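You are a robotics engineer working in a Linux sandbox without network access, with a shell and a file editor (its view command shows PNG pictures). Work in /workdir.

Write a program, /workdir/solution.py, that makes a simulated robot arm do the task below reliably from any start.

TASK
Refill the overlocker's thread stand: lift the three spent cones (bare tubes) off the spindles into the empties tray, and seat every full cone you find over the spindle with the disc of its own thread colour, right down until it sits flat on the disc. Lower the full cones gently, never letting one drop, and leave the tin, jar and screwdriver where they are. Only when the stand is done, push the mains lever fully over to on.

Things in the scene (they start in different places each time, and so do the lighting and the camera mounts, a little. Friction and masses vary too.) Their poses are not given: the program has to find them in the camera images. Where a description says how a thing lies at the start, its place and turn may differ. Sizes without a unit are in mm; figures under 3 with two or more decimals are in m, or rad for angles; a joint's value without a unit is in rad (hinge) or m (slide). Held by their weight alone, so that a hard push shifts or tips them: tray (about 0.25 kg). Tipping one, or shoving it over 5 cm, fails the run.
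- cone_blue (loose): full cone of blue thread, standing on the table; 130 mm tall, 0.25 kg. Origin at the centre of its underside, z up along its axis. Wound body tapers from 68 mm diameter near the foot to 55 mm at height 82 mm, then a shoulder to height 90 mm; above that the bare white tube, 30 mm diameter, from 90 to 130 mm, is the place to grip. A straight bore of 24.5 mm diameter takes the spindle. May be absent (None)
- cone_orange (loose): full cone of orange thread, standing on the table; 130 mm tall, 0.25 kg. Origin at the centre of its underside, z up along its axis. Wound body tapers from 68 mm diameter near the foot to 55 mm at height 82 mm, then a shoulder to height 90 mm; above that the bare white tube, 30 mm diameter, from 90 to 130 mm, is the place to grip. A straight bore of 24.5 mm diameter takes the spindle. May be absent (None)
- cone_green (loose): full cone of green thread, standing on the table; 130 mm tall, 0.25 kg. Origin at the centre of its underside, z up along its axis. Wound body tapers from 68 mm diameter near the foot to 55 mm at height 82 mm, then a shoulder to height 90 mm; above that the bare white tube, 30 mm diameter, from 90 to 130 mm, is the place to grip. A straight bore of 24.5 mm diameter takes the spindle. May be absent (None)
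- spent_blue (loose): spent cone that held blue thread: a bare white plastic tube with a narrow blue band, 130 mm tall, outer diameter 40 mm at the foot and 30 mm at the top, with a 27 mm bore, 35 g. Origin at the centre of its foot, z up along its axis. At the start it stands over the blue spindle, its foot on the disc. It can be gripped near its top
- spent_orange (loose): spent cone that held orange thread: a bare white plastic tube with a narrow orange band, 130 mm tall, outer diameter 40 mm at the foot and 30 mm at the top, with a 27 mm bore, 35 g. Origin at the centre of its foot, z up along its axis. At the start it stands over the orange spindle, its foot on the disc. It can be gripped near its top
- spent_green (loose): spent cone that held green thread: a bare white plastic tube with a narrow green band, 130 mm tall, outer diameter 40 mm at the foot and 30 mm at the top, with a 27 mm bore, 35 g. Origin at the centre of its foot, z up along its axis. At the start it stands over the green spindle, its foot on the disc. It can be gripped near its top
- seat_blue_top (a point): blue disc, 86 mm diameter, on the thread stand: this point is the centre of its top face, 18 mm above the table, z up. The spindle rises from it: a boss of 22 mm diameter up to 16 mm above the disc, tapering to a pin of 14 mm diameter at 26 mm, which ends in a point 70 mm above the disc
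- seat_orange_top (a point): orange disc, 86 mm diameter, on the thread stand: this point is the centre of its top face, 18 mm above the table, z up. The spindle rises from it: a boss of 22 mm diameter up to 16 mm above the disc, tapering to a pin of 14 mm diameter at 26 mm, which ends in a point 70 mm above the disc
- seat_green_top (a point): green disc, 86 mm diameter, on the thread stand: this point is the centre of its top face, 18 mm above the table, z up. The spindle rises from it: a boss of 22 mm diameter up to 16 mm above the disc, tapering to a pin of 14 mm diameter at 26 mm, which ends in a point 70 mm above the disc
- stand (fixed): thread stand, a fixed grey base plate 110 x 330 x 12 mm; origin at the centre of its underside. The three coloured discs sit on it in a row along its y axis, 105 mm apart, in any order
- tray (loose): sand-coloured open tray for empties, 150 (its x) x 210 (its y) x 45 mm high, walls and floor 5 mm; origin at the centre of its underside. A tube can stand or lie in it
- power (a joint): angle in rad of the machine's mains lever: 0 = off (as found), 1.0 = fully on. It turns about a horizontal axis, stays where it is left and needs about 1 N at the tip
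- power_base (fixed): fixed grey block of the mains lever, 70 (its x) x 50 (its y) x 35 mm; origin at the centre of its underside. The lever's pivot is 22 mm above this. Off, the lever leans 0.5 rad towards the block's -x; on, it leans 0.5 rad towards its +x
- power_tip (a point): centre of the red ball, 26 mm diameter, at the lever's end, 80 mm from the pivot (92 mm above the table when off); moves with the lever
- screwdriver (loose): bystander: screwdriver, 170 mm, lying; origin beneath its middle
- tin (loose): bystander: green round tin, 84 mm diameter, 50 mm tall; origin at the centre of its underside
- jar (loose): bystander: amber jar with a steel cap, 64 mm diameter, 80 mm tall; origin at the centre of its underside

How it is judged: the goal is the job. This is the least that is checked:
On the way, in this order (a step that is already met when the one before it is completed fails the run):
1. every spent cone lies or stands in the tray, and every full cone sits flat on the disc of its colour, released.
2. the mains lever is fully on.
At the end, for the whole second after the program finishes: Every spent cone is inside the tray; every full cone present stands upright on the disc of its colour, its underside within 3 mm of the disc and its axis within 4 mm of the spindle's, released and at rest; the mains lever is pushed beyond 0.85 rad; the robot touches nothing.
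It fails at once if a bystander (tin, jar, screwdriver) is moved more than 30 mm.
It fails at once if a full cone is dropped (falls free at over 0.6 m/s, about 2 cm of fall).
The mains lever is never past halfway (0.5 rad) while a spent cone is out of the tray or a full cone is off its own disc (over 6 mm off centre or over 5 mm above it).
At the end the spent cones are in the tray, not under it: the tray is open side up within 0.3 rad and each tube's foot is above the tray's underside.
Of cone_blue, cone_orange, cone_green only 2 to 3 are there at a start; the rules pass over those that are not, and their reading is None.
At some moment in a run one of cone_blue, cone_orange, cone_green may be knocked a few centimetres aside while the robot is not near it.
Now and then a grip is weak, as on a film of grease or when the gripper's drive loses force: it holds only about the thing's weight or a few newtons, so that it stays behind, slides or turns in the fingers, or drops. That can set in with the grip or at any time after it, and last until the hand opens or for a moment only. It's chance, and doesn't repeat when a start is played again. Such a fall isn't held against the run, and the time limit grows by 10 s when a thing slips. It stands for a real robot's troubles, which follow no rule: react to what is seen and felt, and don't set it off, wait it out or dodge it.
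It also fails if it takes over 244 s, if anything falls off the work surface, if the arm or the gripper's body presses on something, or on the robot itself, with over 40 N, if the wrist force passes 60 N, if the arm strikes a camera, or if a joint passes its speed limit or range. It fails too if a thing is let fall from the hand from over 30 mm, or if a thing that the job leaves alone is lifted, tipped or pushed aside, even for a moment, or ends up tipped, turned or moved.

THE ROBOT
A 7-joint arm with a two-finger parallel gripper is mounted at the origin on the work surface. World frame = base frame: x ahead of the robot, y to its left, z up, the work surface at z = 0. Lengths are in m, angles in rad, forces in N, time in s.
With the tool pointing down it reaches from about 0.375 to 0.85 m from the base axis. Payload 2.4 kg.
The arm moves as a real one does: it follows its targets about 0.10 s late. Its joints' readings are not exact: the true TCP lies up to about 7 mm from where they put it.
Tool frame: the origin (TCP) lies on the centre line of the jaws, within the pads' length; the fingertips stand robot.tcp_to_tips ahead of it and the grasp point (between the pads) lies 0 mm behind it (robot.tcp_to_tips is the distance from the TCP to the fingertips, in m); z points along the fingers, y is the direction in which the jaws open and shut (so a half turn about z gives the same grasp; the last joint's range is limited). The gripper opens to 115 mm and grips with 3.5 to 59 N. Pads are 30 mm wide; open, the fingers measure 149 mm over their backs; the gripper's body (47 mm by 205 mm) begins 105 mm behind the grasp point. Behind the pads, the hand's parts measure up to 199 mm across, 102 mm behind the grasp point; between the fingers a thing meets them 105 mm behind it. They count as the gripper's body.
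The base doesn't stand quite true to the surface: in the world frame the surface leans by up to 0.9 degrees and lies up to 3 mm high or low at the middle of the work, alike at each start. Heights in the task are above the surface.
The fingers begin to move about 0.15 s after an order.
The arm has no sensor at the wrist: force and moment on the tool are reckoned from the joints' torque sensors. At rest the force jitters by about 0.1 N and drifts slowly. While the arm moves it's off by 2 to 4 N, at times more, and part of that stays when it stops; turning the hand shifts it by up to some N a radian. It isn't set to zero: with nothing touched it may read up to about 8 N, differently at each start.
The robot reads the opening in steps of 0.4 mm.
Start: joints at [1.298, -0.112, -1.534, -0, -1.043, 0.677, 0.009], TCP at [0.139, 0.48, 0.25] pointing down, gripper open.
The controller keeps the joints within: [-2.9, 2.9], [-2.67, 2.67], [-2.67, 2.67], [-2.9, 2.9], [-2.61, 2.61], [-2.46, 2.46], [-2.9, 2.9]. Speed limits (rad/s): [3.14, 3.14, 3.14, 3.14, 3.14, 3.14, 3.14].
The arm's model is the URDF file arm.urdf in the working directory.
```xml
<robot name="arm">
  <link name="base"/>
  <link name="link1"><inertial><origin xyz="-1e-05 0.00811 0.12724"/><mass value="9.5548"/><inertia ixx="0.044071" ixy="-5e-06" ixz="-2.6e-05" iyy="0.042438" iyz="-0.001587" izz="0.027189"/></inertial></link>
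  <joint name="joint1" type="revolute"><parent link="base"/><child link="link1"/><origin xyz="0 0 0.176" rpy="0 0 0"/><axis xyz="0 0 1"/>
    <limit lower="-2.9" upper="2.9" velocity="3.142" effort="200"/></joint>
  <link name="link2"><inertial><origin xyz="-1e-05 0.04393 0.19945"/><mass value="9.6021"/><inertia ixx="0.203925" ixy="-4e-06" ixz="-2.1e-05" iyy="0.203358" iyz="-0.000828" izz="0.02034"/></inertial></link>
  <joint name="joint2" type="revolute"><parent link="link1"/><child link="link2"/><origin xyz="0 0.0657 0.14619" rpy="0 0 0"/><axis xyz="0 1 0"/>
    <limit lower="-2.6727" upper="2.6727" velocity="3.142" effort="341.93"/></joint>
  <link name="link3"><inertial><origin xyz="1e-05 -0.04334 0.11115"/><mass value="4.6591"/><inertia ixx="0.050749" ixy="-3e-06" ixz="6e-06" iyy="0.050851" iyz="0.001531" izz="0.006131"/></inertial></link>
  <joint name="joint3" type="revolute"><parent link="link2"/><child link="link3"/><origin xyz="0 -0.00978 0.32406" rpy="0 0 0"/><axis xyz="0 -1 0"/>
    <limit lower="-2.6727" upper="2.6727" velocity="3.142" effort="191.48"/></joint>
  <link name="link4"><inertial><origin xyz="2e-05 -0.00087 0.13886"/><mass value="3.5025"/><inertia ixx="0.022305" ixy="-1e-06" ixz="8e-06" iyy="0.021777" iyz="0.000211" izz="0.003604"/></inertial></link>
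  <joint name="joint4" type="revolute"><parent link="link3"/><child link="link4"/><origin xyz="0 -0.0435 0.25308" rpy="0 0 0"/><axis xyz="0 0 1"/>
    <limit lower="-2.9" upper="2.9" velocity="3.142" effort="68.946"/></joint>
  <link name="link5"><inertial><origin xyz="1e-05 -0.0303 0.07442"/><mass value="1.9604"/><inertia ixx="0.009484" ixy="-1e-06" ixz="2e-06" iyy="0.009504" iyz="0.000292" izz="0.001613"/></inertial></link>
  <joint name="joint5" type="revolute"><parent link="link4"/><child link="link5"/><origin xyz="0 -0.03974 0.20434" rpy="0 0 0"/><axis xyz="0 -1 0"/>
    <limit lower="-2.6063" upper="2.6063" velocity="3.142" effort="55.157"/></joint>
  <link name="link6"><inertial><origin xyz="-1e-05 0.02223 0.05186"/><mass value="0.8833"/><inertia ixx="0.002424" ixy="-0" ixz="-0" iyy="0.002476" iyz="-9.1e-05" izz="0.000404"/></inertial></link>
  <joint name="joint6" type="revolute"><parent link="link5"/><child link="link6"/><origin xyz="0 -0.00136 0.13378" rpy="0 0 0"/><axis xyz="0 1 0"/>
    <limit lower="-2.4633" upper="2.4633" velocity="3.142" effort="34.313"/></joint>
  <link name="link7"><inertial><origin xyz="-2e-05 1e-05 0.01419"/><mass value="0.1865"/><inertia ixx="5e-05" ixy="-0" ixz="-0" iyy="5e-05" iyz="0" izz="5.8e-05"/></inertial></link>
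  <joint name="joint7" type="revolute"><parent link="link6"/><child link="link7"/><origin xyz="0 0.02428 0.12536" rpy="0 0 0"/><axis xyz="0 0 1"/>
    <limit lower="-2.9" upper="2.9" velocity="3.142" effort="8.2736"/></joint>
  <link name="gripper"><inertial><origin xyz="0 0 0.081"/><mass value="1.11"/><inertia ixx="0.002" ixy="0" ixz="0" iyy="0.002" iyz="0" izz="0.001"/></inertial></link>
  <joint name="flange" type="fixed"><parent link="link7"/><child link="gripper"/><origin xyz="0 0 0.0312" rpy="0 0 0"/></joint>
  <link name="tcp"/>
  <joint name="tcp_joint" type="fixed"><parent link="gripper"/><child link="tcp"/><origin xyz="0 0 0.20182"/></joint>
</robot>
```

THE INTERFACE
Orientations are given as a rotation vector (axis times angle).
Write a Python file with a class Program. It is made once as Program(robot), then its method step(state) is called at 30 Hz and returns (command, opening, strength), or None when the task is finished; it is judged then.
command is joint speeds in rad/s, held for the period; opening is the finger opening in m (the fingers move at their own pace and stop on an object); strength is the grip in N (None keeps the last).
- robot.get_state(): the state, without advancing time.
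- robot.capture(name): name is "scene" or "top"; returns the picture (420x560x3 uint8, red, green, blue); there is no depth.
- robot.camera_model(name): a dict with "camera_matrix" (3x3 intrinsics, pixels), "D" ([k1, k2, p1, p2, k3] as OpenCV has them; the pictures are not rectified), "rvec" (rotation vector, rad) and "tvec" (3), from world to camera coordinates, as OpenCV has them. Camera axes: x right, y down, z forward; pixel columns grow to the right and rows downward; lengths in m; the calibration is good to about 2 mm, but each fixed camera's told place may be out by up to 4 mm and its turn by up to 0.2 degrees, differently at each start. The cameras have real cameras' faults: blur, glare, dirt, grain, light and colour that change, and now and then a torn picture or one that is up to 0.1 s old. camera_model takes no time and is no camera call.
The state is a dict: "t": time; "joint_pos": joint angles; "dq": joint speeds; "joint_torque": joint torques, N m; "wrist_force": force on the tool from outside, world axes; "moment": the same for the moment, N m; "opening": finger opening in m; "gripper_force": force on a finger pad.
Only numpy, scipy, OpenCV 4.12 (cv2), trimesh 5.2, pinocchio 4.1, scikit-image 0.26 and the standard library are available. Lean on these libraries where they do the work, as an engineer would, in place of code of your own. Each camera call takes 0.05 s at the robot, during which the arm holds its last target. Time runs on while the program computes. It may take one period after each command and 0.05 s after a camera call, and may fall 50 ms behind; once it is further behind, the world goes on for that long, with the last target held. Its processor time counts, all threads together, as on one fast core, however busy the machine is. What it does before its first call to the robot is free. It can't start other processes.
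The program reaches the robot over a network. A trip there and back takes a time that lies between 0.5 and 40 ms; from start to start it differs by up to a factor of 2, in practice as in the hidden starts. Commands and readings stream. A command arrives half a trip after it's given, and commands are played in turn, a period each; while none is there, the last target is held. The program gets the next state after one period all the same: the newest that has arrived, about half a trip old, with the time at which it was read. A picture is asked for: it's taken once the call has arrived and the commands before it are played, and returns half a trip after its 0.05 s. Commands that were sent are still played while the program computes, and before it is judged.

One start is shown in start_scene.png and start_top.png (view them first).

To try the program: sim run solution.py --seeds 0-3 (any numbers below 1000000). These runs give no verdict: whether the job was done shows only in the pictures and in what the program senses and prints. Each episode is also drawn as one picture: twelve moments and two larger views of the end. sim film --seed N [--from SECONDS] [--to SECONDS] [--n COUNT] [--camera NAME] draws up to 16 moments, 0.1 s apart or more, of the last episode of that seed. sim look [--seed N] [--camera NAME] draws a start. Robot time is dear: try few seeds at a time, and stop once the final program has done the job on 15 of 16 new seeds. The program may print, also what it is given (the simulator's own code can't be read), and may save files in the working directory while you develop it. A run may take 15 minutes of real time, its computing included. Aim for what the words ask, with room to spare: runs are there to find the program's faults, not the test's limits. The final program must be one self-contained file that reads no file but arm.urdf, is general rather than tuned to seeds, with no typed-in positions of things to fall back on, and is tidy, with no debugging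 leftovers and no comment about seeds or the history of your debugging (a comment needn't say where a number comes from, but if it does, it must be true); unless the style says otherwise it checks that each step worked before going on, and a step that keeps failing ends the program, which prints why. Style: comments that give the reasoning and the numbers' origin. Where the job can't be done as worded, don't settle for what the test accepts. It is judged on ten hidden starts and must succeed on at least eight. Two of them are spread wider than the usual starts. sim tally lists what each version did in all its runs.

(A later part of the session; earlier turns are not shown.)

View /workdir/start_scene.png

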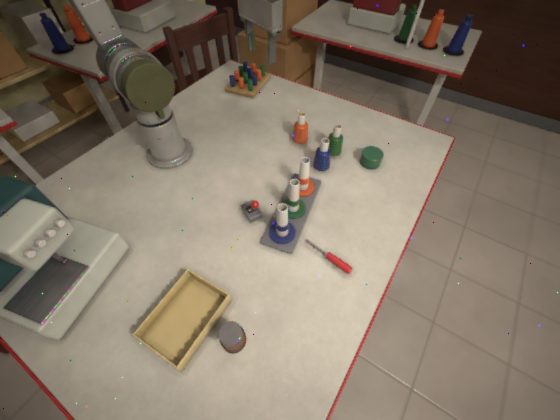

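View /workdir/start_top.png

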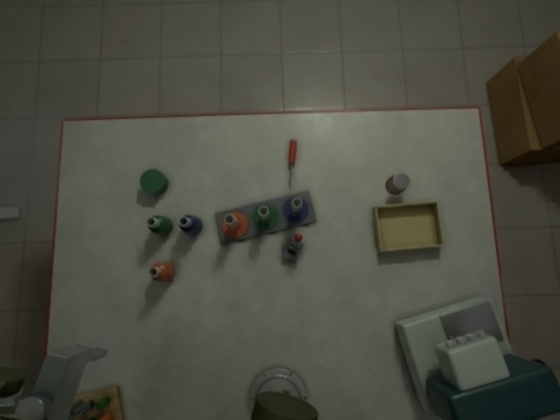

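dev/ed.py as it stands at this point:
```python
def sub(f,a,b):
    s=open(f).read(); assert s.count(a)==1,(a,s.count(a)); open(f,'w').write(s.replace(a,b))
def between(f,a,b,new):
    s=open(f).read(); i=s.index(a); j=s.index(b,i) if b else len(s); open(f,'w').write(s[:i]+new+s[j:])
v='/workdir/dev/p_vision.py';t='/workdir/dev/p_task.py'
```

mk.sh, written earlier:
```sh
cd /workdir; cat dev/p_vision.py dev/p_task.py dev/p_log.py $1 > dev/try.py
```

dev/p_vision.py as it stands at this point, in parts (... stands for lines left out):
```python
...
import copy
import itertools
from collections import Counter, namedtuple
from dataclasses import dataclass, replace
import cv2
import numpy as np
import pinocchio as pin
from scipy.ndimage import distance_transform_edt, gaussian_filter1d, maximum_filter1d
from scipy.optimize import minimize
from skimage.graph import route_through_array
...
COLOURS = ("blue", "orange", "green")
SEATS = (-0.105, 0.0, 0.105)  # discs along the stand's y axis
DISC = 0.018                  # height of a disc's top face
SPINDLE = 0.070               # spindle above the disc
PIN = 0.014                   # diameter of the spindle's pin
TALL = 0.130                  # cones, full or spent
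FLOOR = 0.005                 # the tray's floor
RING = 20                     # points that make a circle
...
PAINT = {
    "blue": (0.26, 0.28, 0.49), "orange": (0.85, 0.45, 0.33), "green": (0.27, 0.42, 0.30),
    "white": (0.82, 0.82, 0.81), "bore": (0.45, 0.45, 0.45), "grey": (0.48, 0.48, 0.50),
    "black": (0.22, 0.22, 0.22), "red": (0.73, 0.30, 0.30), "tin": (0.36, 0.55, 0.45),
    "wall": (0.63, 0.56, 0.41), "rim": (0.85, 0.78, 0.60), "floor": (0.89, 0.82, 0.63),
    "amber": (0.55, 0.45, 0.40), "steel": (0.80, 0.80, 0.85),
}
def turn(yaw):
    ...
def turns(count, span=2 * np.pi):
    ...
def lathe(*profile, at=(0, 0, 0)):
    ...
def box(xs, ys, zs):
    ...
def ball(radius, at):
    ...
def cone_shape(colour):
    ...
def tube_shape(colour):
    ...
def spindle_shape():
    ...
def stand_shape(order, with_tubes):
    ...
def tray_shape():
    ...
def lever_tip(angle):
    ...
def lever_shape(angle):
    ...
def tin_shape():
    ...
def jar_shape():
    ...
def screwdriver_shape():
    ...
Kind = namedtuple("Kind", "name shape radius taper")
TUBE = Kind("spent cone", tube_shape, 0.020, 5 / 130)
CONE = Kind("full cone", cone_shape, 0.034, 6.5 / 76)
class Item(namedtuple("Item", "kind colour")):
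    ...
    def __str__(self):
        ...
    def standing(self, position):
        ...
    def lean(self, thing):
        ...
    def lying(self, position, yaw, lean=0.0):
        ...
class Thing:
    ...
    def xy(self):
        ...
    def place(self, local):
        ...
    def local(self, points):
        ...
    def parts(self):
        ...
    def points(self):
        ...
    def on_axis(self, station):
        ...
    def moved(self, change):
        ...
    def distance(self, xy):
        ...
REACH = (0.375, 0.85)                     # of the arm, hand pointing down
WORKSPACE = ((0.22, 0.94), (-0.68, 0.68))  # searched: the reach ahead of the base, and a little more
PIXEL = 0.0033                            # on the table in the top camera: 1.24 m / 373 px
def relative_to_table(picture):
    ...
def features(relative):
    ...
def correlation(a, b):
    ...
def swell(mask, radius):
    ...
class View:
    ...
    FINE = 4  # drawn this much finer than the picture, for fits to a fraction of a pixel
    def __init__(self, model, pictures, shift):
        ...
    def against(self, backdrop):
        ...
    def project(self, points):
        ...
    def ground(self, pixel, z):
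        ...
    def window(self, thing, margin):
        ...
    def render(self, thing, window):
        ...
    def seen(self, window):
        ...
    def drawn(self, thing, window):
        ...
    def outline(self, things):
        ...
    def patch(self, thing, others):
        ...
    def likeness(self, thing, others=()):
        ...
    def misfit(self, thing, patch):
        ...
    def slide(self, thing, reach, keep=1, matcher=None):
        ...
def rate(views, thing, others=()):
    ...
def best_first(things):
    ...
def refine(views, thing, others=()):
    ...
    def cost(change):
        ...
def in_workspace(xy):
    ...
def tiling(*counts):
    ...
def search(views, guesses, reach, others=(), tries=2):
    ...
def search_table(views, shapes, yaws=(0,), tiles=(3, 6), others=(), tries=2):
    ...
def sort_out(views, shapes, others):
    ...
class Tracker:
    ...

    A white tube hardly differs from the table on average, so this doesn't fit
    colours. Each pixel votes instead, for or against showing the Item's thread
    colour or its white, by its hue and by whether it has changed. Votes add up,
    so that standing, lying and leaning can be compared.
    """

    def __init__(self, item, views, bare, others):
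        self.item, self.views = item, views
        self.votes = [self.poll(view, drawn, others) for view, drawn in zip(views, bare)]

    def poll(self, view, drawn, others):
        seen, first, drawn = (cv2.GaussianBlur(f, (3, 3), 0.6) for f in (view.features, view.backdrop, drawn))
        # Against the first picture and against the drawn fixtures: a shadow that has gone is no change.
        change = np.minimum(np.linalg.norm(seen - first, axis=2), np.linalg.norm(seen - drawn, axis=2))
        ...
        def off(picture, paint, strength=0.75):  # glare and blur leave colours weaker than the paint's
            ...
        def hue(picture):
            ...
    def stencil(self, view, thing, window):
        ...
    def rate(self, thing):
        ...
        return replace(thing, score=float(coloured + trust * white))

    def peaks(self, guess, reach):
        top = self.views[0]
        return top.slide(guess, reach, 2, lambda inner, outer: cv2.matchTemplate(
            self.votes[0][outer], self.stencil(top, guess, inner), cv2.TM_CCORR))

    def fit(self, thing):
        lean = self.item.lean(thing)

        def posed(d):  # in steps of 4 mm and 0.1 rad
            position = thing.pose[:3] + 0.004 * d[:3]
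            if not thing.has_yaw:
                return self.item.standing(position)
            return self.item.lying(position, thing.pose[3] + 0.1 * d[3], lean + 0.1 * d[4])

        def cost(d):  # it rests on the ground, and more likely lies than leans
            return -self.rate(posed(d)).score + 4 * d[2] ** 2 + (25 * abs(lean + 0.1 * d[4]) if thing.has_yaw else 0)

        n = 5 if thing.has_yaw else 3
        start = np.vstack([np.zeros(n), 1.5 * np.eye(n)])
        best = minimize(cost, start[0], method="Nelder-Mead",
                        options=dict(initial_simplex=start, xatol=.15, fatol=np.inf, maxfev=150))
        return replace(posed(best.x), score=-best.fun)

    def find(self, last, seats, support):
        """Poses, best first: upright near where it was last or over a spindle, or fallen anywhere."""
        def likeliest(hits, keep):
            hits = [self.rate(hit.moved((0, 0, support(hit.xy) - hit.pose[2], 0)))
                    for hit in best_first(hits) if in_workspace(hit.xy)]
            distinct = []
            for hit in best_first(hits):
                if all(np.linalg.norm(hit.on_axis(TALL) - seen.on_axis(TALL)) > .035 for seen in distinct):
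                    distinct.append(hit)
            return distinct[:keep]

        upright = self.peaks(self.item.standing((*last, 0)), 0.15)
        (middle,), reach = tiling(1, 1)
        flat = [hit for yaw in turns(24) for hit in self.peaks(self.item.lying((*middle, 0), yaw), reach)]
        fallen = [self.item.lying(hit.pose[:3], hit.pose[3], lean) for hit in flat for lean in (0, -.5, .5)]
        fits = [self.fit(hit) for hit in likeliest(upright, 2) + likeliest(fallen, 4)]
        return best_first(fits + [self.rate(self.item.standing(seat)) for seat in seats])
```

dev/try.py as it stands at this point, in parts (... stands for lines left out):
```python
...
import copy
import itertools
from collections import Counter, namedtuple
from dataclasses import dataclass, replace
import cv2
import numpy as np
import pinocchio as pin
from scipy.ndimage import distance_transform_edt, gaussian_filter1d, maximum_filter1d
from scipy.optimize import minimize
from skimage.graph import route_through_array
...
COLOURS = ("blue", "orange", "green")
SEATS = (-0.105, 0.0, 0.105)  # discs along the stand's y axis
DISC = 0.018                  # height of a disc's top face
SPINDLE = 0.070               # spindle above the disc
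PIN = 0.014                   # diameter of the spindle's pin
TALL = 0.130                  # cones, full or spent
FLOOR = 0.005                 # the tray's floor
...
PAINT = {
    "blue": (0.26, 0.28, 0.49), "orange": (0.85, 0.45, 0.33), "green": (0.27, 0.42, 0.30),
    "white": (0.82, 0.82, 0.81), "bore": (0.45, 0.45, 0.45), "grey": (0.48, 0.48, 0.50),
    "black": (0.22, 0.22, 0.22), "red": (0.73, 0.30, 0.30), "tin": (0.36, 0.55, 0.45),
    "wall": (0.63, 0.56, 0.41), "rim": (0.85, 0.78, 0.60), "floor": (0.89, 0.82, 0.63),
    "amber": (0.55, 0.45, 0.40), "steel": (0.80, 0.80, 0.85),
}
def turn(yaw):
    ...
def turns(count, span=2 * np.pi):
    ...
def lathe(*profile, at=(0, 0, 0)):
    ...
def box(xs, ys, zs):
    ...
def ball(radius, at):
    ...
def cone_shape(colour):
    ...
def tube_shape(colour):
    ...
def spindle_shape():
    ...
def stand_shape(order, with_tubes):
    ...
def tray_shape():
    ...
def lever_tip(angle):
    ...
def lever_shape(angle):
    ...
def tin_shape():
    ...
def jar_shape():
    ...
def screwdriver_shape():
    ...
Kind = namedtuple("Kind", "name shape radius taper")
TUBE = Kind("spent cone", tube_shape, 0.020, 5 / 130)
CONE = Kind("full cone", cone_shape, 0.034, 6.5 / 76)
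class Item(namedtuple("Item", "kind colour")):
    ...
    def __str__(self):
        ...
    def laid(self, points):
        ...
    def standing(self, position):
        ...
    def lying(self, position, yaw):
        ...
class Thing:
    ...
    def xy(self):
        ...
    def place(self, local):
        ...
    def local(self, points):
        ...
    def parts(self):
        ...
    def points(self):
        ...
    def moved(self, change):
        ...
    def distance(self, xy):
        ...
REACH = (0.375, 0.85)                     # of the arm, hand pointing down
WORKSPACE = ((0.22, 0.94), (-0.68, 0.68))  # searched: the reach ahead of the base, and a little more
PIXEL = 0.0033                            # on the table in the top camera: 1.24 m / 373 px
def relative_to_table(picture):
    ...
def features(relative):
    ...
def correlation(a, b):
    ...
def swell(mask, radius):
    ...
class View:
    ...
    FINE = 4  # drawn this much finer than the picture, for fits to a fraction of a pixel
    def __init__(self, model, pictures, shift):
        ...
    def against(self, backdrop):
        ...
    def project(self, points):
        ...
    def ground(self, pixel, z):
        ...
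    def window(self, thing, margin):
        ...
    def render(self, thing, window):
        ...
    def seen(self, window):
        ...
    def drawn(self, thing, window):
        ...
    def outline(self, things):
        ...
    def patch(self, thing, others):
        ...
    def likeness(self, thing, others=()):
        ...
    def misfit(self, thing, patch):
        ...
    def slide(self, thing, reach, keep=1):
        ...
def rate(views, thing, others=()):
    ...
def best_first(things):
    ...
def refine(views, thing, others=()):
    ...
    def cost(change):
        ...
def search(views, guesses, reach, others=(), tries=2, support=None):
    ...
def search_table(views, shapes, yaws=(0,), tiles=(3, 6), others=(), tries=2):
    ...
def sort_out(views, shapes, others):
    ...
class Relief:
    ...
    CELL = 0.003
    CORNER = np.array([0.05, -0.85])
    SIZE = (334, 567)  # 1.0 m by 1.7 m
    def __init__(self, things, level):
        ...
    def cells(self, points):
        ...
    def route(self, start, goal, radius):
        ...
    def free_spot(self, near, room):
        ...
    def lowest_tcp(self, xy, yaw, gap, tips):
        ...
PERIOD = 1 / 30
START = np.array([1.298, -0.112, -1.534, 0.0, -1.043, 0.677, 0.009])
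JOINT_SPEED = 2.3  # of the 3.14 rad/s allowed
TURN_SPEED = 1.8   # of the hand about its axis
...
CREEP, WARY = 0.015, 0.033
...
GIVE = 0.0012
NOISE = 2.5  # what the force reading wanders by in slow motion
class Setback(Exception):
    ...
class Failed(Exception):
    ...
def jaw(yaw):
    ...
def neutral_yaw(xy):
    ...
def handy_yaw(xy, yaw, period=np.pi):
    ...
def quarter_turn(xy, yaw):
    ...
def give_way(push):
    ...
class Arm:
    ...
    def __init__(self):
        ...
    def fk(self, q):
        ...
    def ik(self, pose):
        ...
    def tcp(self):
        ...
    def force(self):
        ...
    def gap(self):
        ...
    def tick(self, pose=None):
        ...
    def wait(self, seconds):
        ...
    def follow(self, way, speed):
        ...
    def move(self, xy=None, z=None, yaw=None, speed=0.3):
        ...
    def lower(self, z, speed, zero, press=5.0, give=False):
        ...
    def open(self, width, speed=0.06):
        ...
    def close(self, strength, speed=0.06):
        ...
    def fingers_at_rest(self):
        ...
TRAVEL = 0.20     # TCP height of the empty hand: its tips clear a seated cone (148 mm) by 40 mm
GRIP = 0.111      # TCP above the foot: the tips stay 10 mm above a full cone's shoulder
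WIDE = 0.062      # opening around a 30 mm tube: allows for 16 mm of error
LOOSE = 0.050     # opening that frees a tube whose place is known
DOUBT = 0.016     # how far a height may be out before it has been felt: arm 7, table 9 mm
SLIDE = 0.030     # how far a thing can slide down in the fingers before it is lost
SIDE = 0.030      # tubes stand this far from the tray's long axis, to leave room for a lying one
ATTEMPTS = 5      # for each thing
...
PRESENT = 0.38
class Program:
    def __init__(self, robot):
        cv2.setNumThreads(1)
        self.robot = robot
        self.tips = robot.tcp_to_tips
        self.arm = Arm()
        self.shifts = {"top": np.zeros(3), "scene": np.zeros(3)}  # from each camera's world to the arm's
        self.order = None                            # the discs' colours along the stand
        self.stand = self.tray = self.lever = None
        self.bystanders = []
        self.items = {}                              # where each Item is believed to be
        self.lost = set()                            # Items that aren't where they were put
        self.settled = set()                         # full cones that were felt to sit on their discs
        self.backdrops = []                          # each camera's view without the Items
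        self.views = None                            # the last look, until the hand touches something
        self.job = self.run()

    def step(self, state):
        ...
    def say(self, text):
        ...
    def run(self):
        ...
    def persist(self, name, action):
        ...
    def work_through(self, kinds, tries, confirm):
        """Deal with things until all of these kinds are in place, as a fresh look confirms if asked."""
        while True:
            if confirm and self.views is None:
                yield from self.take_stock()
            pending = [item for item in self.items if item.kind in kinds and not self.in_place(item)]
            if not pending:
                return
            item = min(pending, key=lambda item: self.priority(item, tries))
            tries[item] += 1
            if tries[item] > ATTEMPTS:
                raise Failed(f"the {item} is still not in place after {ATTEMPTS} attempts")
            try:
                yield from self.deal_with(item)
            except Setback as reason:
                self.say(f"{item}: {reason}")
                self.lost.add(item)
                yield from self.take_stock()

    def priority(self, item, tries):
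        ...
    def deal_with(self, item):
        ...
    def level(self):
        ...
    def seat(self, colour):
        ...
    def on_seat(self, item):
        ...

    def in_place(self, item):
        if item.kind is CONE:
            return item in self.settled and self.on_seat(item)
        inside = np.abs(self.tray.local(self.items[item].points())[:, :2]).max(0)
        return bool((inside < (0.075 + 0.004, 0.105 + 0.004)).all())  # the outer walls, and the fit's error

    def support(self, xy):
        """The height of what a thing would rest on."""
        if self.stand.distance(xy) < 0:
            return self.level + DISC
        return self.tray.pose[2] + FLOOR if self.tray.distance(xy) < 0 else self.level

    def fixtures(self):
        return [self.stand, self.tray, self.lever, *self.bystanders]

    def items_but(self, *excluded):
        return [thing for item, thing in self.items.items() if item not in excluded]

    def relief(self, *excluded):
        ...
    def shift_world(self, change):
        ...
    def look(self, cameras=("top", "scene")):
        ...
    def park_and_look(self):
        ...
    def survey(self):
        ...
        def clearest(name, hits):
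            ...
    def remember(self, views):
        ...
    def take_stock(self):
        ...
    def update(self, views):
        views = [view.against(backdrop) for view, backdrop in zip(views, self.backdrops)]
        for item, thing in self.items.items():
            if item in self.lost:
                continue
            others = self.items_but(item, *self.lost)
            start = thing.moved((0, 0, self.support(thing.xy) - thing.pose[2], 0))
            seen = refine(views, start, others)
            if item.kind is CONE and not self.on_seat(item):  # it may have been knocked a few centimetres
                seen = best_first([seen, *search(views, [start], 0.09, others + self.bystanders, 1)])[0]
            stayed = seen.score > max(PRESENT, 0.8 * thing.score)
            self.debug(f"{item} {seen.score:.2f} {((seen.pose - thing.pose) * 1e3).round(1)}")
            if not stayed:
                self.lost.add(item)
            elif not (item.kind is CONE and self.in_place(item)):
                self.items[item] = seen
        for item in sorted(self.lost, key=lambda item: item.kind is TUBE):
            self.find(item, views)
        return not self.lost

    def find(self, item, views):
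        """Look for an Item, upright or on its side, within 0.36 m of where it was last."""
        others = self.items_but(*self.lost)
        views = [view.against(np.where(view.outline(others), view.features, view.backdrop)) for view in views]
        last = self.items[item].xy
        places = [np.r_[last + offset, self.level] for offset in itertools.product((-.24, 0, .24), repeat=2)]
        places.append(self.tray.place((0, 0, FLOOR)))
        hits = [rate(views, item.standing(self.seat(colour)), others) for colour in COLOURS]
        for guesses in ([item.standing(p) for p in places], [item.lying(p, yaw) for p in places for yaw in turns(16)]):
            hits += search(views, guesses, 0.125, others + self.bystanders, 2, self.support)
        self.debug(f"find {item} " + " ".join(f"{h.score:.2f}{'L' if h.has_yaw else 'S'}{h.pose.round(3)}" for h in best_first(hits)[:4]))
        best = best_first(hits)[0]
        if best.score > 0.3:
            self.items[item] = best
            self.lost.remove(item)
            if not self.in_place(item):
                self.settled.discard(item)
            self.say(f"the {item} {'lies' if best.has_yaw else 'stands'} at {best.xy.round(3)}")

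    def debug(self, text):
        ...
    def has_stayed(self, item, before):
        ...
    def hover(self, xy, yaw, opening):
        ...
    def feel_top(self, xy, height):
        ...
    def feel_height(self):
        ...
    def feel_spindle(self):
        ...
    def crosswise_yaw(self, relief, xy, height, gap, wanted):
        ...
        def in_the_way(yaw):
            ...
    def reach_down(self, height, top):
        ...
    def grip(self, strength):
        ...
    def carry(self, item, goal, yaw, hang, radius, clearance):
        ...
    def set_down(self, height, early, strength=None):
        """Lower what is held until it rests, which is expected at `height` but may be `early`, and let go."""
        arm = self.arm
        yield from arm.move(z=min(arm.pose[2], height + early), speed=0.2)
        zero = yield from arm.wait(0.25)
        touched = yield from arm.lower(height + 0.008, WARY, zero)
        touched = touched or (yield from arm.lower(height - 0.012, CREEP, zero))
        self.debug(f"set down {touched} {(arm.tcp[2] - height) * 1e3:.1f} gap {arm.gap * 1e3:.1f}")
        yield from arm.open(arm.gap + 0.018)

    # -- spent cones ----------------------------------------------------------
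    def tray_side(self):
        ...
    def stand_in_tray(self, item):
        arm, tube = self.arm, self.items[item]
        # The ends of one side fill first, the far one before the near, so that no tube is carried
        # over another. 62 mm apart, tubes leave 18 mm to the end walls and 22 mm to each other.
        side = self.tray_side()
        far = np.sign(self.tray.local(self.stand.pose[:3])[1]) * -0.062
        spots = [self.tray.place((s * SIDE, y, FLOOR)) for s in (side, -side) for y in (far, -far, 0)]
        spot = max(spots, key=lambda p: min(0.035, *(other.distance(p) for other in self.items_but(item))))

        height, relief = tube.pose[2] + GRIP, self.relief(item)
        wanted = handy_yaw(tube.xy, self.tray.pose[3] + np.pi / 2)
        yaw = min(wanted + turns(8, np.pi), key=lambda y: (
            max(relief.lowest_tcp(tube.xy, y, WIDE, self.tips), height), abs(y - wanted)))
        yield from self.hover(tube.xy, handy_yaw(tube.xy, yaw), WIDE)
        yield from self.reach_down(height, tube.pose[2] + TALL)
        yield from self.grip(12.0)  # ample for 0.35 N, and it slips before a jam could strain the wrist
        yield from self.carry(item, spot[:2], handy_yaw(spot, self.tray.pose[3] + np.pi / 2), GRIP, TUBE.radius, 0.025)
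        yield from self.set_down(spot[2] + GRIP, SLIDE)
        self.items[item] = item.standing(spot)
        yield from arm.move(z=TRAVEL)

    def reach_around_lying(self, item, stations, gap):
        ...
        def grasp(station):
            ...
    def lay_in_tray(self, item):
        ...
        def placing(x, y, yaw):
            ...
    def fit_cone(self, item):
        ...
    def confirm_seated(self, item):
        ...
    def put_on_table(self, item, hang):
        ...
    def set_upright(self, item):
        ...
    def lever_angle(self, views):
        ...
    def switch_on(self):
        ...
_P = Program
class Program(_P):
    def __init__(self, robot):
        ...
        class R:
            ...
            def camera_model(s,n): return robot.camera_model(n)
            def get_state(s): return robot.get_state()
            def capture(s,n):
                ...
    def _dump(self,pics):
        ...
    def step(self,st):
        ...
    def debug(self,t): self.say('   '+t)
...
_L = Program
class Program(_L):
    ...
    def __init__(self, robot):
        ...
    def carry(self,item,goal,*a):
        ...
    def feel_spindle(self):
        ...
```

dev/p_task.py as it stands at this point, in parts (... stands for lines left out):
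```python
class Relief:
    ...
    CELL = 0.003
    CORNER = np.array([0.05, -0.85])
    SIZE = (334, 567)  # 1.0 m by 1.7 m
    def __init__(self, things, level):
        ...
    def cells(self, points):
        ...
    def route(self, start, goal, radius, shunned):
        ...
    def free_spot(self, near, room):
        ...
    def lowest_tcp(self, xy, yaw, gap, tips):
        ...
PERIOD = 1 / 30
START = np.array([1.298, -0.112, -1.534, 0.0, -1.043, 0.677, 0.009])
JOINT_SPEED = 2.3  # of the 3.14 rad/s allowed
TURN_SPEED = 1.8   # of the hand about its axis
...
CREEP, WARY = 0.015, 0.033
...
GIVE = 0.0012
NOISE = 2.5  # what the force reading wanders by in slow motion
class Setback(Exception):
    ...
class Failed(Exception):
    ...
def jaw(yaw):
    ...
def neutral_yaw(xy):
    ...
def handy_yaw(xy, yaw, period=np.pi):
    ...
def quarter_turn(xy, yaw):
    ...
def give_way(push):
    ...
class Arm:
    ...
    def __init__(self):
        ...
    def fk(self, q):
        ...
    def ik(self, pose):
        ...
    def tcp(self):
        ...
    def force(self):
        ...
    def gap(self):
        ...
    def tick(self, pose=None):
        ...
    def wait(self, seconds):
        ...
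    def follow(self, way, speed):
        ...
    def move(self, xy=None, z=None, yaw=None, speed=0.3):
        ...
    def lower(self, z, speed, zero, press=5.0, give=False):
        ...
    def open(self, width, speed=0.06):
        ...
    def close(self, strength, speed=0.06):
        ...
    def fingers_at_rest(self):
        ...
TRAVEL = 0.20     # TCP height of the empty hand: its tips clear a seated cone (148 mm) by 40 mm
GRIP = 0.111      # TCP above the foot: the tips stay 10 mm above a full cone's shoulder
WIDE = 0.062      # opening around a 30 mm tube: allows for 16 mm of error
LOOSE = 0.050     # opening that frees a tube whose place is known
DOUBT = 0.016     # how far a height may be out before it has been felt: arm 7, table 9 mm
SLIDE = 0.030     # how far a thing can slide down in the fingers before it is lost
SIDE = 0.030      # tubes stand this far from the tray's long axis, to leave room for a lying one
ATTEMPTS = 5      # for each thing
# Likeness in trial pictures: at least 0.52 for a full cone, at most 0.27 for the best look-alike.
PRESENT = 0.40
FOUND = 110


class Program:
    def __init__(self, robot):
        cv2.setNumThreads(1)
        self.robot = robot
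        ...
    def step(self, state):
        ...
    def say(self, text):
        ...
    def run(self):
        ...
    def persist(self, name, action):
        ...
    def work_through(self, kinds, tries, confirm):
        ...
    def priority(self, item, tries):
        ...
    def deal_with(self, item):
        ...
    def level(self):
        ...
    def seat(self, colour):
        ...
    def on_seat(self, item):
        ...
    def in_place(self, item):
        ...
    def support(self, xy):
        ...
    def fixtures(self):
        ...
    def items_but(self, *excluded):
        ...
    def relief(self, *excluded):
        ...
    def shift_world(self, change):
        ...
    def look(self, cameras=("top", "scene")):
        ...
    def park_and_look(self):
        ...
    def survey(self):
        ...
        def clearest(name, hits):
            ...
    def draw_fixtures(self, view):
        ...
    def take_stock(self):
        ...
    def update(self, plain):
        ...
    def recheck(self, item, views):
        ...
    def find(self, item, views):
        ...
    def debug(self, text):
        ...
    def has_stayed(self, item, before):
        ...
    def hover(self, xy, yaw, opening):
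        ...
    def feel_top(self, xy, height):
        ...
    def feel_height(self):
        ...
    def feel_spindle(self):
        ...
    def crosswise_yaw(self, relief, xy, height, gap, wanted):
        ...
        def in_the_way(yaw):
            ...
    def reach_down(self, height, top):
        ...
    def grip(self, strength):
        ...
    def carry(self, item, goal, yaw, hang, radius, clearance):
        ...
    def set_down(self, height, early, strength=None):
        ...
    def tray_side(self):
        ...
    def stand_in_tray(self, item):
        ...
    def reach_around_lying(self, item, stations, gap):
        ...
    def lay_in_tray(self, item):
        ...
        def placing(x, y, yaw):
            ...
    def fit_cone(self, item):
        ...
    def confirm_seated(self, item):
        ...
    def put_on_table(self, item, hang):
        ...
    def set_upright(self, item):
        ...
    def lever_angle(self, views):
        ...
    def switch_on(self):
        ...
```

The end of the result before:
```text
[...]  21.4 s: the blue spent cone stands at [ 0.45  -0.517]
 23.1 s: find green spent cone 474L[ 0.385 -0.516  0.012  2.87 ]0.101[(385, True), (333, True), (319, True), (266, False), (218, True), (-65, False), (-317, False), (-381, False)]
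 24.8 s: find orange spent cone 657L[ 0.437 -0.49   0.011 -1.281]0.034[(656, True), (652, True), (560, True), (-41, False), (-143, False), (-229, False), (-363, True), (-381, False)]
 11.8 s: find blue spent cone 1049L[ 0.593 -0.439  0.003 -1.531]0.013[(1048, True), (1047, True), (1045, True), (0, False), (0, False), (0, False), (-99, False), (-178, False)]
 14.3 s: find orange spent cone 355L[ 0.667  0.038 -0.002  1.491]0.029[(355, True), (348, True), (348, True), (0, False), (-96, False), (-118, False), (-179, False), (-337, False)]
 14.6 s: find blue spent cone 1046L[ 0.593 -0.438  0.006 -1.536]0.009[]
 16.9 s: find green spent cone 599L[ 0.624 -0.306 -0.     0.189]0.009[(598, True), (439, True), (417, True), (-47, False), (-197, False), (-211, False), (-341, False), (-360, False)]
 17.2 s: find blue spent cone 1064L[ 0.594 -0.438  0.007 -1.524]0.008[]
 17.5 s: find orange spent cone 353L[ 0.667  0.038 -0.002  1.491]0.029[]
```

```bash
cd /workdir/dev; python3 - <<'E'
from ed import *
sub(v,'''    def __init__(self, item, views, bare, others):
        self.item, self.views = item, views
''','''    def __init__(self, item, views, bare, others, ground):
        """`bare` is each view's drawing of the fixtures; `ground` is the Relief without the Item."""
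        self.item, self.views, self.ground = item, views, ground
''')
between(v,'    def fit(self, thing):','    def find(self','''    def fit(self, thing):
        """Adjust place and turn, and height and lean too if there is anything to lean on."""
        axis = [thing.on_axis(station) for station in np.linspace(0, TALL, 20)]
        propped = thing.has_yaw and self.ground.padded[self.ground.cells(axis)].max() > 2 * FLOOR
        lean = self.item.lean(thing) if propped else 0.0

        def posed(change):  # in steps of 4 mm and 0.1 rad
            x, y, yaw, z, rise = np.r_[change, 0, 0, 0][:5]
            position = thing.pose[:3] + 0.004 * np.array([x, y, z])
            if thing.has_yaw:
                return self.item.lying(position, thing.pose[3] + 0.1 * yaw, lean + 0.1 * rise)
            return self.item.standing(position)

        def cost(change):  # 4 votes keep it from floating a step
            return 4 * np.square(change[3:4]).sum() - self.rate(posed(change)).score

        n = 5 if propped else 3 if thing.has_yaw else 2
        start = np.vstack([np.zeros(n), 1.5 * np.eye(n)])
        options = dict(initial_simplex=start, xatol=.15, fatol=np.inf, maxfev=150)
        return self.rate(posed(minimize(cost, start[0], method="Nelder-Mead", options=options).x))

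''')
between(t,'        for item, thing in self.items.items():\n            if item not in self.lost:\n                self.recheck','    def debug','''        self.lost |= {item for item, thing in self.items.items()
                      if item not in self.lost and not thing.has_yaw and not self.follow_upright(item, views)}
        fallen = [item for item, thing in self.items.items() if thing.has_yaw and item not in self.lost]
        for item in sorted(self.lost, key=lambda item: (item.kind is TUBE, item.colour)) + fallen:
            self.track(item, views)

    def follow_upright(self, item, views):
        """Fit an upright Item anew; says whether it looks about as clear as it did."""
        thing, others = self.items[item], self.items_but(item, *self.lost)
        start = self.grounded(thing)
        seen = refine(views, start, others)
        if item.kind is CONE and not self.on_seat(item):  # it may have been knocked a few centimetres
            seen = best_first([seen, *search(views, [start], 0.10, others + self.bystanders, 1)])[0]
        self.debug(f"{item} {seen.score:.2f} {((seen.pose - thing.pose) * 1e3).round(1)}")
        if seen.score < max(PRESENT, 0.8 * thing.score):
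            return False
        self.items[item] = seen
        return True

    def track(self, item, views):
        """Find an Item that has fallen or may have."""
        others, before = self.items_but(item, *self.lost), self.items[item]
        bare = [self.draw_fixtures(view) for view in views]
        tracker = Tracker(item, views, bare, others, self.relief(item, *self.lost))
        hits = [tracker.fit(self.grounded(before))]
        if item in self.lost or hits[0].score < 0.8 * before.score:
            hits = best_first(hits + tracker.find(before.xy, [self.seat(c) for c in COLOURS], self.grounded))
        self.debug(f"find {item} " + " ".join(f"{h.score:.0f}{'L' if h.has_yaw else 'S'}{h.pose.round(3)}{(h.on_axis(TALL)-h.on_axis(0))[2]:.3f}" for h in hits[:1]) + str([(round(h.score),h.has_yaw) for h in hits[1:]]))
        best = hits[0]
        if best.score < FOUND:
            if item in self.placed:  # hidden by glare or dirt, then: had it fallen, it would show elsewhere
                self.lost.discard(item)
            else:
                self.lost.add(item)
            return
        self.items[item] = best if best.has_yaw else refine(views, best, others)
        if not self.in_place(item):
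            self.placed.discard(item)
        if item in self.lost:
            self.lost.remove(item)
            self.say(f"the {item} {'lies' if best.has_yaw else 'stands'} at {best.xy.round(3)}")

''')
between(t,'    def support(self','    def fixtures','''    def grounded(self, thing):
        """The thing at the height of what it would rest on."""
        foot, z = thing.on_axis(0.02)[:2], self.level
        if self.stand.distance(foot) < 0:
            z = self.level + DISC
        elif self.tray.distance(foot) < 0:
            z = self.tray.pose[2] + FLOOR
        return thing.moved((0, 0, z - thing.pose[2], 0))

''')
sub(v,"def find(self, last, seats, support):","def find(self, last, seats, grounded):")
sub(v,'''            hits = [self.rate(hit.moved((0, 0, support(hit.xy) - hit.pose[2], 0)))
                    for hit in best_first(hits) if in_workspace(hit.xy)]
''','''            hits = [self.rate(grounded(hit)) for hit in hits if in_workspace(hit.xy)]
''')
s=open(t).read().replace('self.settled = set()                         # full cones that were felt to sit on their discs','self.placed = set()                          # Items that were felt to come to rest in their places').replace('self.settled','self.placed').replace('FOUND = 110','FOUND = 90');open(t,'w').write(s)
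sub(t,"        yield from arm.open(arm.gap + 0.018)\n","        yield from arm.open(arm.gap + 0.018)\n        return touched\n")
sub(t,'''        yield from self.set_down(spot[2] + GRIP, SLIDE)
''','''        if (yield from self.set_down(spot[2] + GRIP, SLIDE)):
            self.placed.add(item)
''')
sub(t,"                self.lost.add(item)\n                yield from self.take_stock()","                self.placed.discard(item)\n                self.lost.add(item)\n                yield from self.take_stock()")
E
cat > p_sab2.py <<'E'

# development only: open the hand in mid-carry to exercise the recovery
_L = Program
class Program(_L):
    def __init__(self, robot):
        super().__init__(robot)
        self.rng=np.random.default_rng(int(abs(robot.camera_model('top')['tvec'][0])*1e6)); self.count=Counter()
    def carry(self,item,goal,*a):
        g=super().carry(item,goal,*a)
        self.count[item.kind]+=1
        if self.count[item.kind]!=(2 if item.kind is TUBE else 1):
            return (yield from g)
        d0=np.linalg.norm(self.arm.pose[:2]-goal); d=d0*self.rng.uniform(.02,.95) if item.kind is TUBE else self.rng.uniform(.05,.09); n=0
        for c in g:
            if n or np.linalg.norm(self.arm.pose[:2]-goal)<d:
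                n+=1; c=(c[0],0.036,c[2])
                if n==9:
                    g.close(); self.arm.holding=False; self.arm.opening=.05; raise Setback('TEST DROP')
            yield c
E
cd ..; export OMP_NUM_THREADS=1;python3 dev/off.py -0.03534 1 2 4| grep find; sh dev/mk.sh dev/p_sab2.py; time sim run dev/try.py --seeds 8-10 > data/run.log; grep -v "cone 0\.[5-9]\|leg \|tray 0" data/run.log
```

```text
 11.6 s: find blue spent cone 973L[ 0.59  -0.437  0.    -1.547]-0.005[(973, True), (972, True), (972, True), (0, False), (0, False), (0, False), (-96, False), (-99, False), (-178, False)]
 14.2 s: find orange spent cone 346L[ 0.655 -0.024  0.    -1.834]-0.005[(346, True), (330, True), (330, True), (0, False), (-110, False), (-126, False), (-169, False), (-179, False), (-337, False)]
 14.5 s: find blue spent cone 968L[ 0.59  -0.437  0.    -1.547]-0.005[]
 16.9 s: find green spent cone 570L[ 0.623 -0.306  0.     0.196]-0.005[(570, True), (422, True), (422, True), (-68, False), (-184, False), (-199, False), (-211, False), (-341, False), (-360, False)]
 17.2 s: find blue spent cone 985L[ 0.59  -0.437  0.    -1.547]-0.005[]
 17.6 s: find orange spent cone 343L[ 0.655 -0.024  0.    -1.834]-0.005[]
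seed 8: ran (85.99 s, 12.67 s of it while the program computed)
  peaks (forces smoothed over 0.04 s; joint_speed as a share of its limit): {'wrist_N': 9.31, 'joint_speed': 0.58}
  printed:
    data/log_-0.06485.pkl
      4.8 s: discs: blue, green, orange; full cones: blue, orange, green
      9.6 s:    height -6.4
     14.6 s:    grip 31.2
     15.1 s: blue spent cone: it slipped out of the fingers
     19.6 s:    find blue spent cone 350S[ 0.66  -0.117  0.012  0.   ]0.130[(350, False), (339, False), (0, False), (0, False), (0, False)]
     19.6 s: the blue spent cone stands at [ 0.66  -0.117]
     24.8 s:    grip 31.2
     27.0 s: blue spent cone: TEST DROP
     31.1 s:    find blue spent cone 354L[ 0.435 -0.254 -0.006  0.351]-0.005[(354, True), (353, True), (102, True), (0, False), (0, False), (-64, False), (-152, False), (-160, False), (-161, False)]
     31.1 s: the blue spent cone lies at [ 0.435 -0.254]
     36.2 s:    grip 32.8
     36.8 s: green spent cone: it slipped out of the fingers
     41.4 s:    find green spent cone 377S[ 0.645 -0.016  0.012  0.   ]0.130[(377, False), (373, False), (27, True), (26, True), (10, True), (10, True), (0, False), (0, False), (-331, False)]
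     41.4 s: the green spent cone stands at [ 0.645 -0.016]
     41.6 s:    find blue spent cone 360L[ 0.435 -0.254 -0.006  0.351]-0.005[]
     46.8 s:    grip 32.0
     53.9 s:    set down True 7.6 gap 32.0
     60.6 s:    grip 32.0
     67.9 s:    set down True 5.8 gap 32.0
     69.2 s:    lying grasp short 0 [ 0.46276586 -0.24370353  0.01011962]
     74.8 s:    grip 0.4
     76.2 s: blue spent cone: the fingers closed to 0 mm, which is no tube
     80.8 s:    find blue spent cone 341L[ 0.434 -0.253 -0.006  0.327]-0.005[(-101, False), (-156, False), (-177, False), (-323, False), (-396, False)]
     80.8 s: the blue spent cone lies at [ 0.434 -0.253]
     80.8 s:    lying grasp short 23 [ 0.46229713 -0.24363702  0.01011962]
     80.8 s: blue spent cone: it lies too close to something for the fingers to get around it
     82.7 s:    find blue spent cone 336L[ 0.434 -0.254 -0.006  0.336]-0.005[(335, True), (335, True), (75, True), (75, True), (-88, False), (-158, False), (-174, False), (-326, False), (-396, False)]
     82.7 s: the blue spent cone lies at [ 0.434 -0.254]
     82.7 s:    lying grasp short 23 [ 0.46277292 -0.24389398  0.01011962]
     82.7 s: blue spent cone: it lies too close to something for the fingers to get around it
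     84.7 s:    find blue spent cone 344L[ 0.434 -0.254 -0.006  0.336]-0.005[(343, True), (342, True), (342, True), (116, True), (-70, False), (-156, False), (-165, False), (-328, False), (-395, False)]
     84.7 s: the blue spent cone lies at [ 0.434 -0.254]
     84.7 s: giving up: the blue spent cone is still not in place after 5 attempts
seed 9: ran (78.29 s, 11.79 s of it while the program computed)
  peaks (forces smoothed over 0.04 s; joint_speed as a share of its limit): {'wrist_N': 15.0, 'joint_speed': 0.51}
  printed:
    data/log_-0.02174.pkl
      4.5 s: discs: green, orange, blue; full cones: blue, orange, green
      9.4 s:    height -5.3
     14.3 s:    grip 31.2
     19.6 s:    set down True -0.4 gap 31.2
     25.2 s:    grip 31.2
     26.9 s: orange spent cone: TEST DROP
     31.1 s:    find orange spent cone 214S[ 0.605 -0.181 -0.005  0.   ]0.130[(213, False), (213, False), (64, True), (41, True), (38, True), (34, True), (0, False), (-127, False), (-180, False)]
     31.2 s: the orange spent cone stands at [ 0.605 -0.181]
     34.6 s: orange spent cone: a finger landed on something
     39.6 s:    find orange spent cone 220S[ 0.606 -0.181 -0.005  0.   ]0.130[(220, False), (219, False), (163, True), (161, True), (45, True), (15, True), (0, False), (-126, False), (-179, False)]
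     39.7 s: the orange spent cone stands at [ 0.606 -0.181]
     43.1 s: orange spent cone: a finger landed on something
     48.0 s:    find orange spent cone 222S[ 0.606 -0.18  -0.005  0.   ]0.130[(221, False), (163, True), (152, False), (63, True), (15, True), (15, True), (0, False), (-126, False), (-164, False)]
     48.0 s: the orange spent cone stands at [ 0.606 -0.18 ]
     53.2 s:    grip 31.2
     59.5 s:    set down True 2.8 gap 31.2
     64.0 s: orange spent cone: a finger landed on something
     68.5 s:    find orange spent cone 223S[ 0.607 -0.181 -0.005  0.   ]0.130[(223, False), (223, False), (46, True), (46, True), (41, True), (30, True), (-129, False), (-178, False), (-303, False)]
     68.6 s: the orange spent cone stands at [ 0.607 -0.181]
     72.0 s: orange spent cone: a finger landed on something
     76.9 s:    find orange spent cone 200S[ 0.607 -0.184 -0.005  0.   ]0.130[(199, False), (158, False), (41, True), (41, True), (34, True), (15, True), (-129, False), (-180, False), (-303, False)]
     77.0 s: the orange spent cone stands at [ 0.607 -0.184]
     77.0 s: giving up: the orange spent cone is still not in place after 5 attempts
seed 10: stopped at 242.52 s: the program stopped with an error, or used up its computing time (242.52 s, 19.58 s of it while the program computed)
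  peaks (forces smoothed over 0.04 s; joint_speed as a share of its limit): {'wrist_N': 16.66, 'joint_speed': 0.65}
  printed:
    Traceback (most recent call last):
      File "/workdir/dev/try.py", line 1378, in step
        if out is None or len(self._log)%150==0: self._dump(out is None or len(self._pics)>self._n); self._n=len(self._pics)
                                                 ~~~~~~~~~~^^^^^^^^^^^^^^^^^^^^^^^^^^^^^^^^^^^^^^^^
      File "/workdir/dev/try.py", line 1372, in _dump
        if pics: pickle.dump((self._pics,{n:self.robot.camera_model(n) for n in ('top','scene')},self.shifts),open(self._name+'p','wb'))
                 ~~~~~~~~~~~^^^^^^^^^^^^^^^^^^^^^^^^^^^^^^^^^^^^^^^^^^^^^^^^^^^^^^^^^^^^^^^^^^^^^^^^^^^^^^^^^^^^^^^^^^^^^^^^^^^^^^^^^^^^
    OSError: [Errno 27] File too large
    data/log_-0.06221.pkl
      4.8 s: discs: green, blue, orange; full cones: blue, orange, green
      9.6 s:    height -5.6
     14.6 s:    grip 31.6
     20.2 s:    set down True 2.2 gap 31.6
     26.0 s:    grip 31.2
     28.0 s: blue spent cone: TEST DROP
     32.2 s:    find blue spent cone 408L[ 0.382 -0.154 -0.006 -0.191]-0.005[(406, True), (391, True), (391, True), (0, False), (-19, False), (-44, False), (-113, False), (-118, False), (-212, False)]
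     32.2 s: the blue spent cone lies at [ 0.382 -0.154]
     37.1 s:    grip 30.8
     43.5 s:    set down True 7.7 gap 30.8
     44.8 s:    lying grasp short 0 [ 0.38179695 -0.15429048  0.01208324]
     49.6 s:    grip 41.3
     57.3 s:    set down True 2.2 gap 37.0
     63.5 s:    find blue spent cone 823L[ 0.418 -0.334  0.002  1.582]0.035[(822, True), (743, True), (351, True), (196, True), (77, False), (-130, False), (-210, False), (-367, False)]
     63.5 s: the blue spent cone lies at [ 0.418 -0.334]
     63.5 s:    lying grasp short 4 [ 0.41714786 -0.29100375  0.05044543]
     69.1 s:    grip 30.8
     74.4 s:    set down True 12.1 gap 30.8
     79.1 s:    green spent cone 0.48 [-0.2  0.  -1.3  0. ]
     80.1 s:    find blue spent cone 966L[ 4.230e-01 -3.990e-01 -1.000e-03  1.532e+00]-0.005[(966, True), (964, True), (535, True), (509, True), (164, False), (-93, False), (-130, False), (-210, False), (-367, False)]
     80.1 s: the blue spent cone lies at [ 0.423 -0.399]
     80.9 s:    find green spent cone 118S[ 0.462 -0.463 -0.001  0.   ]0.130[(118, False), (118, False), (53, True), (52, True), (50, True), (39, True), (-49, False), (-285, False), (-367, False)]
     80.9 s: the green spent cone stands at [ 0.462 -0.463]
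     86.7 s:    probe gap 22.6 push -6.8 [-2.  -1.6]
     90.0 s:    probe gap 14.0 push -6.3 [-3.8  0.7]
     94.9 s:    find blue spent cone 795L[ 4.200e-01 -3.980e-01 -1.000e-03  1.515e+00]-0.005[]
     99.9 s:    grip 29.6
    102.9 s:    grip 29.6
    106.1 s: orange full cone: TEST DROP
    109.9 s:    find orange full cone 468L[ 0.624  0.215 -0.006 -1.513]-0.011[(468, True), (468, True), (445, True), (181, False), (181, False), (-113, False), (-203, False), (-417, False), (-432, False)]
    109.9 s: the orange full cone lies at [0.624 0.215]
    110.1 s:    find blue spent cone 793L[ 4.200e-01 -3.970e-01 -1.000e-03  1.519e+00]-0.005[]
    114.8 s:    grip 29.6
    117.8 s:    grip 30.0
    118.4 s: blue full cone: it slipped out of the fingers
    122.1 s:    find blue full cone 199L[ 0.374  0.3   -0.006 -0.664]-0.011[(199, True), (196, False), (195, False), (112, True), (110, True), (0, False), (-64, False), (-430, False), (-506, False)]
    122.1 s: the blue full cone lies at [0.374 0.3  ]
    122.3 s:    find blue spent cone 788L[ 4.200e-01 -3.970e-01 -1.000e-03  1.519e+00]-0.005[]
    122.5 s:    find orange full cone 467L[ 0.625  0.215 -0.006 -1.515]-0.011[]
    127.2 s:    grip 29.6
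    130.2 s:    grip 29.6
    137.4 s: green full cone: it missed the spindle; setting it down to grip it afresh
    141.9 s:    set down True 4.1 gap 29.6
    146.6 s:    find blue spent cone 799L[ 4.200e-01 -3.970e-01 -1.000e-03  1.519e+00]-0.005[]
    147.2 s:    find blue full cone 181S[ 0.345  0.323 -0.006  0.   ]0.130[(145, True), (144, True), (144, True), (144, True), (16, True), (-64, False), (-432, False), (-505, False)]
    147.5 s:    find orange full cone 466L[ 0.625  0.215 -0.006 -1.515]-0.011[]
    153.4 s:    grip 29.6
    156.4 s:    grip 29.6
    160.9 s: green full cone: it missed the spindle; setting it down to grip it afresh
    165.8 s:    set down True -1.3 gap 29.6
    170.6 s:    find blue spent cone 796L[ 4.200e-01 -3.970e-01 -1.000e-03  1.519e+00]-0.005[]
    170.8 s:    find orange full cone 468L[ 0.625  0.215 -0.006 -1.515]-0.011[]
    176.7 s:    grip 29.6
    179.7 s:    grip 29.6
    184.3 s: green full cone: it missed the spindle; setting it down to grip it afresh
    189.0 s:    set down True -0.5 gap 29.6
    193.8 s:    find blue spent cone 798L[ 4.200e-01 -3.970e-01 -1.000e-03  1.519e+00]-0.005[]
    194.0 s:    find orange full cone 468L[ 0.625  0.215 -0.006 -1.515]-0.011[]
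    198.7 s:    grip 29.6
    201.7 s:    grip 29.6
    210.8 s:    seat False True -0.1 xy [0.7 3.6] f [-1.4 -4.8  9.8]
    215.2 s:    find blue spent cone 797L[ 4.200e-01 -3.970e-01 -1.000e-03  1.519e+00]-0.005[]
    215.5 s:    find orange full cone 469L[ 0.625  0.215 -0.006 -1.515]-0.011[]
    221.3 s:    grip 29.6
    224.3 s:    grip 29.6
    228.9 s: green full cone: it missed the spindle; setting it down to grip it afresh
    233.6 s:    set down True -0.5 gap 29.6
    238.4 s:    find blue spent cone 796L[ 4.200e-01 -3.970e-01 -1.000e-03  1.519e+00]-0.005[]
    238.6 s:    find orange full cone 470L[ 0.625  0.215 -0.006 -1.515]-0.011[]
seed 8 drawn, picture: /workdir/pics/film_45_8.png
seed 9 drawn, picture: /workdir/pics/film_45_9.png
seed 10 drawn, picture: /workdir/pics/film_45_10.png
3 run

real	8m50.903s
user	0m0.059s
sys	0m0.006s
```

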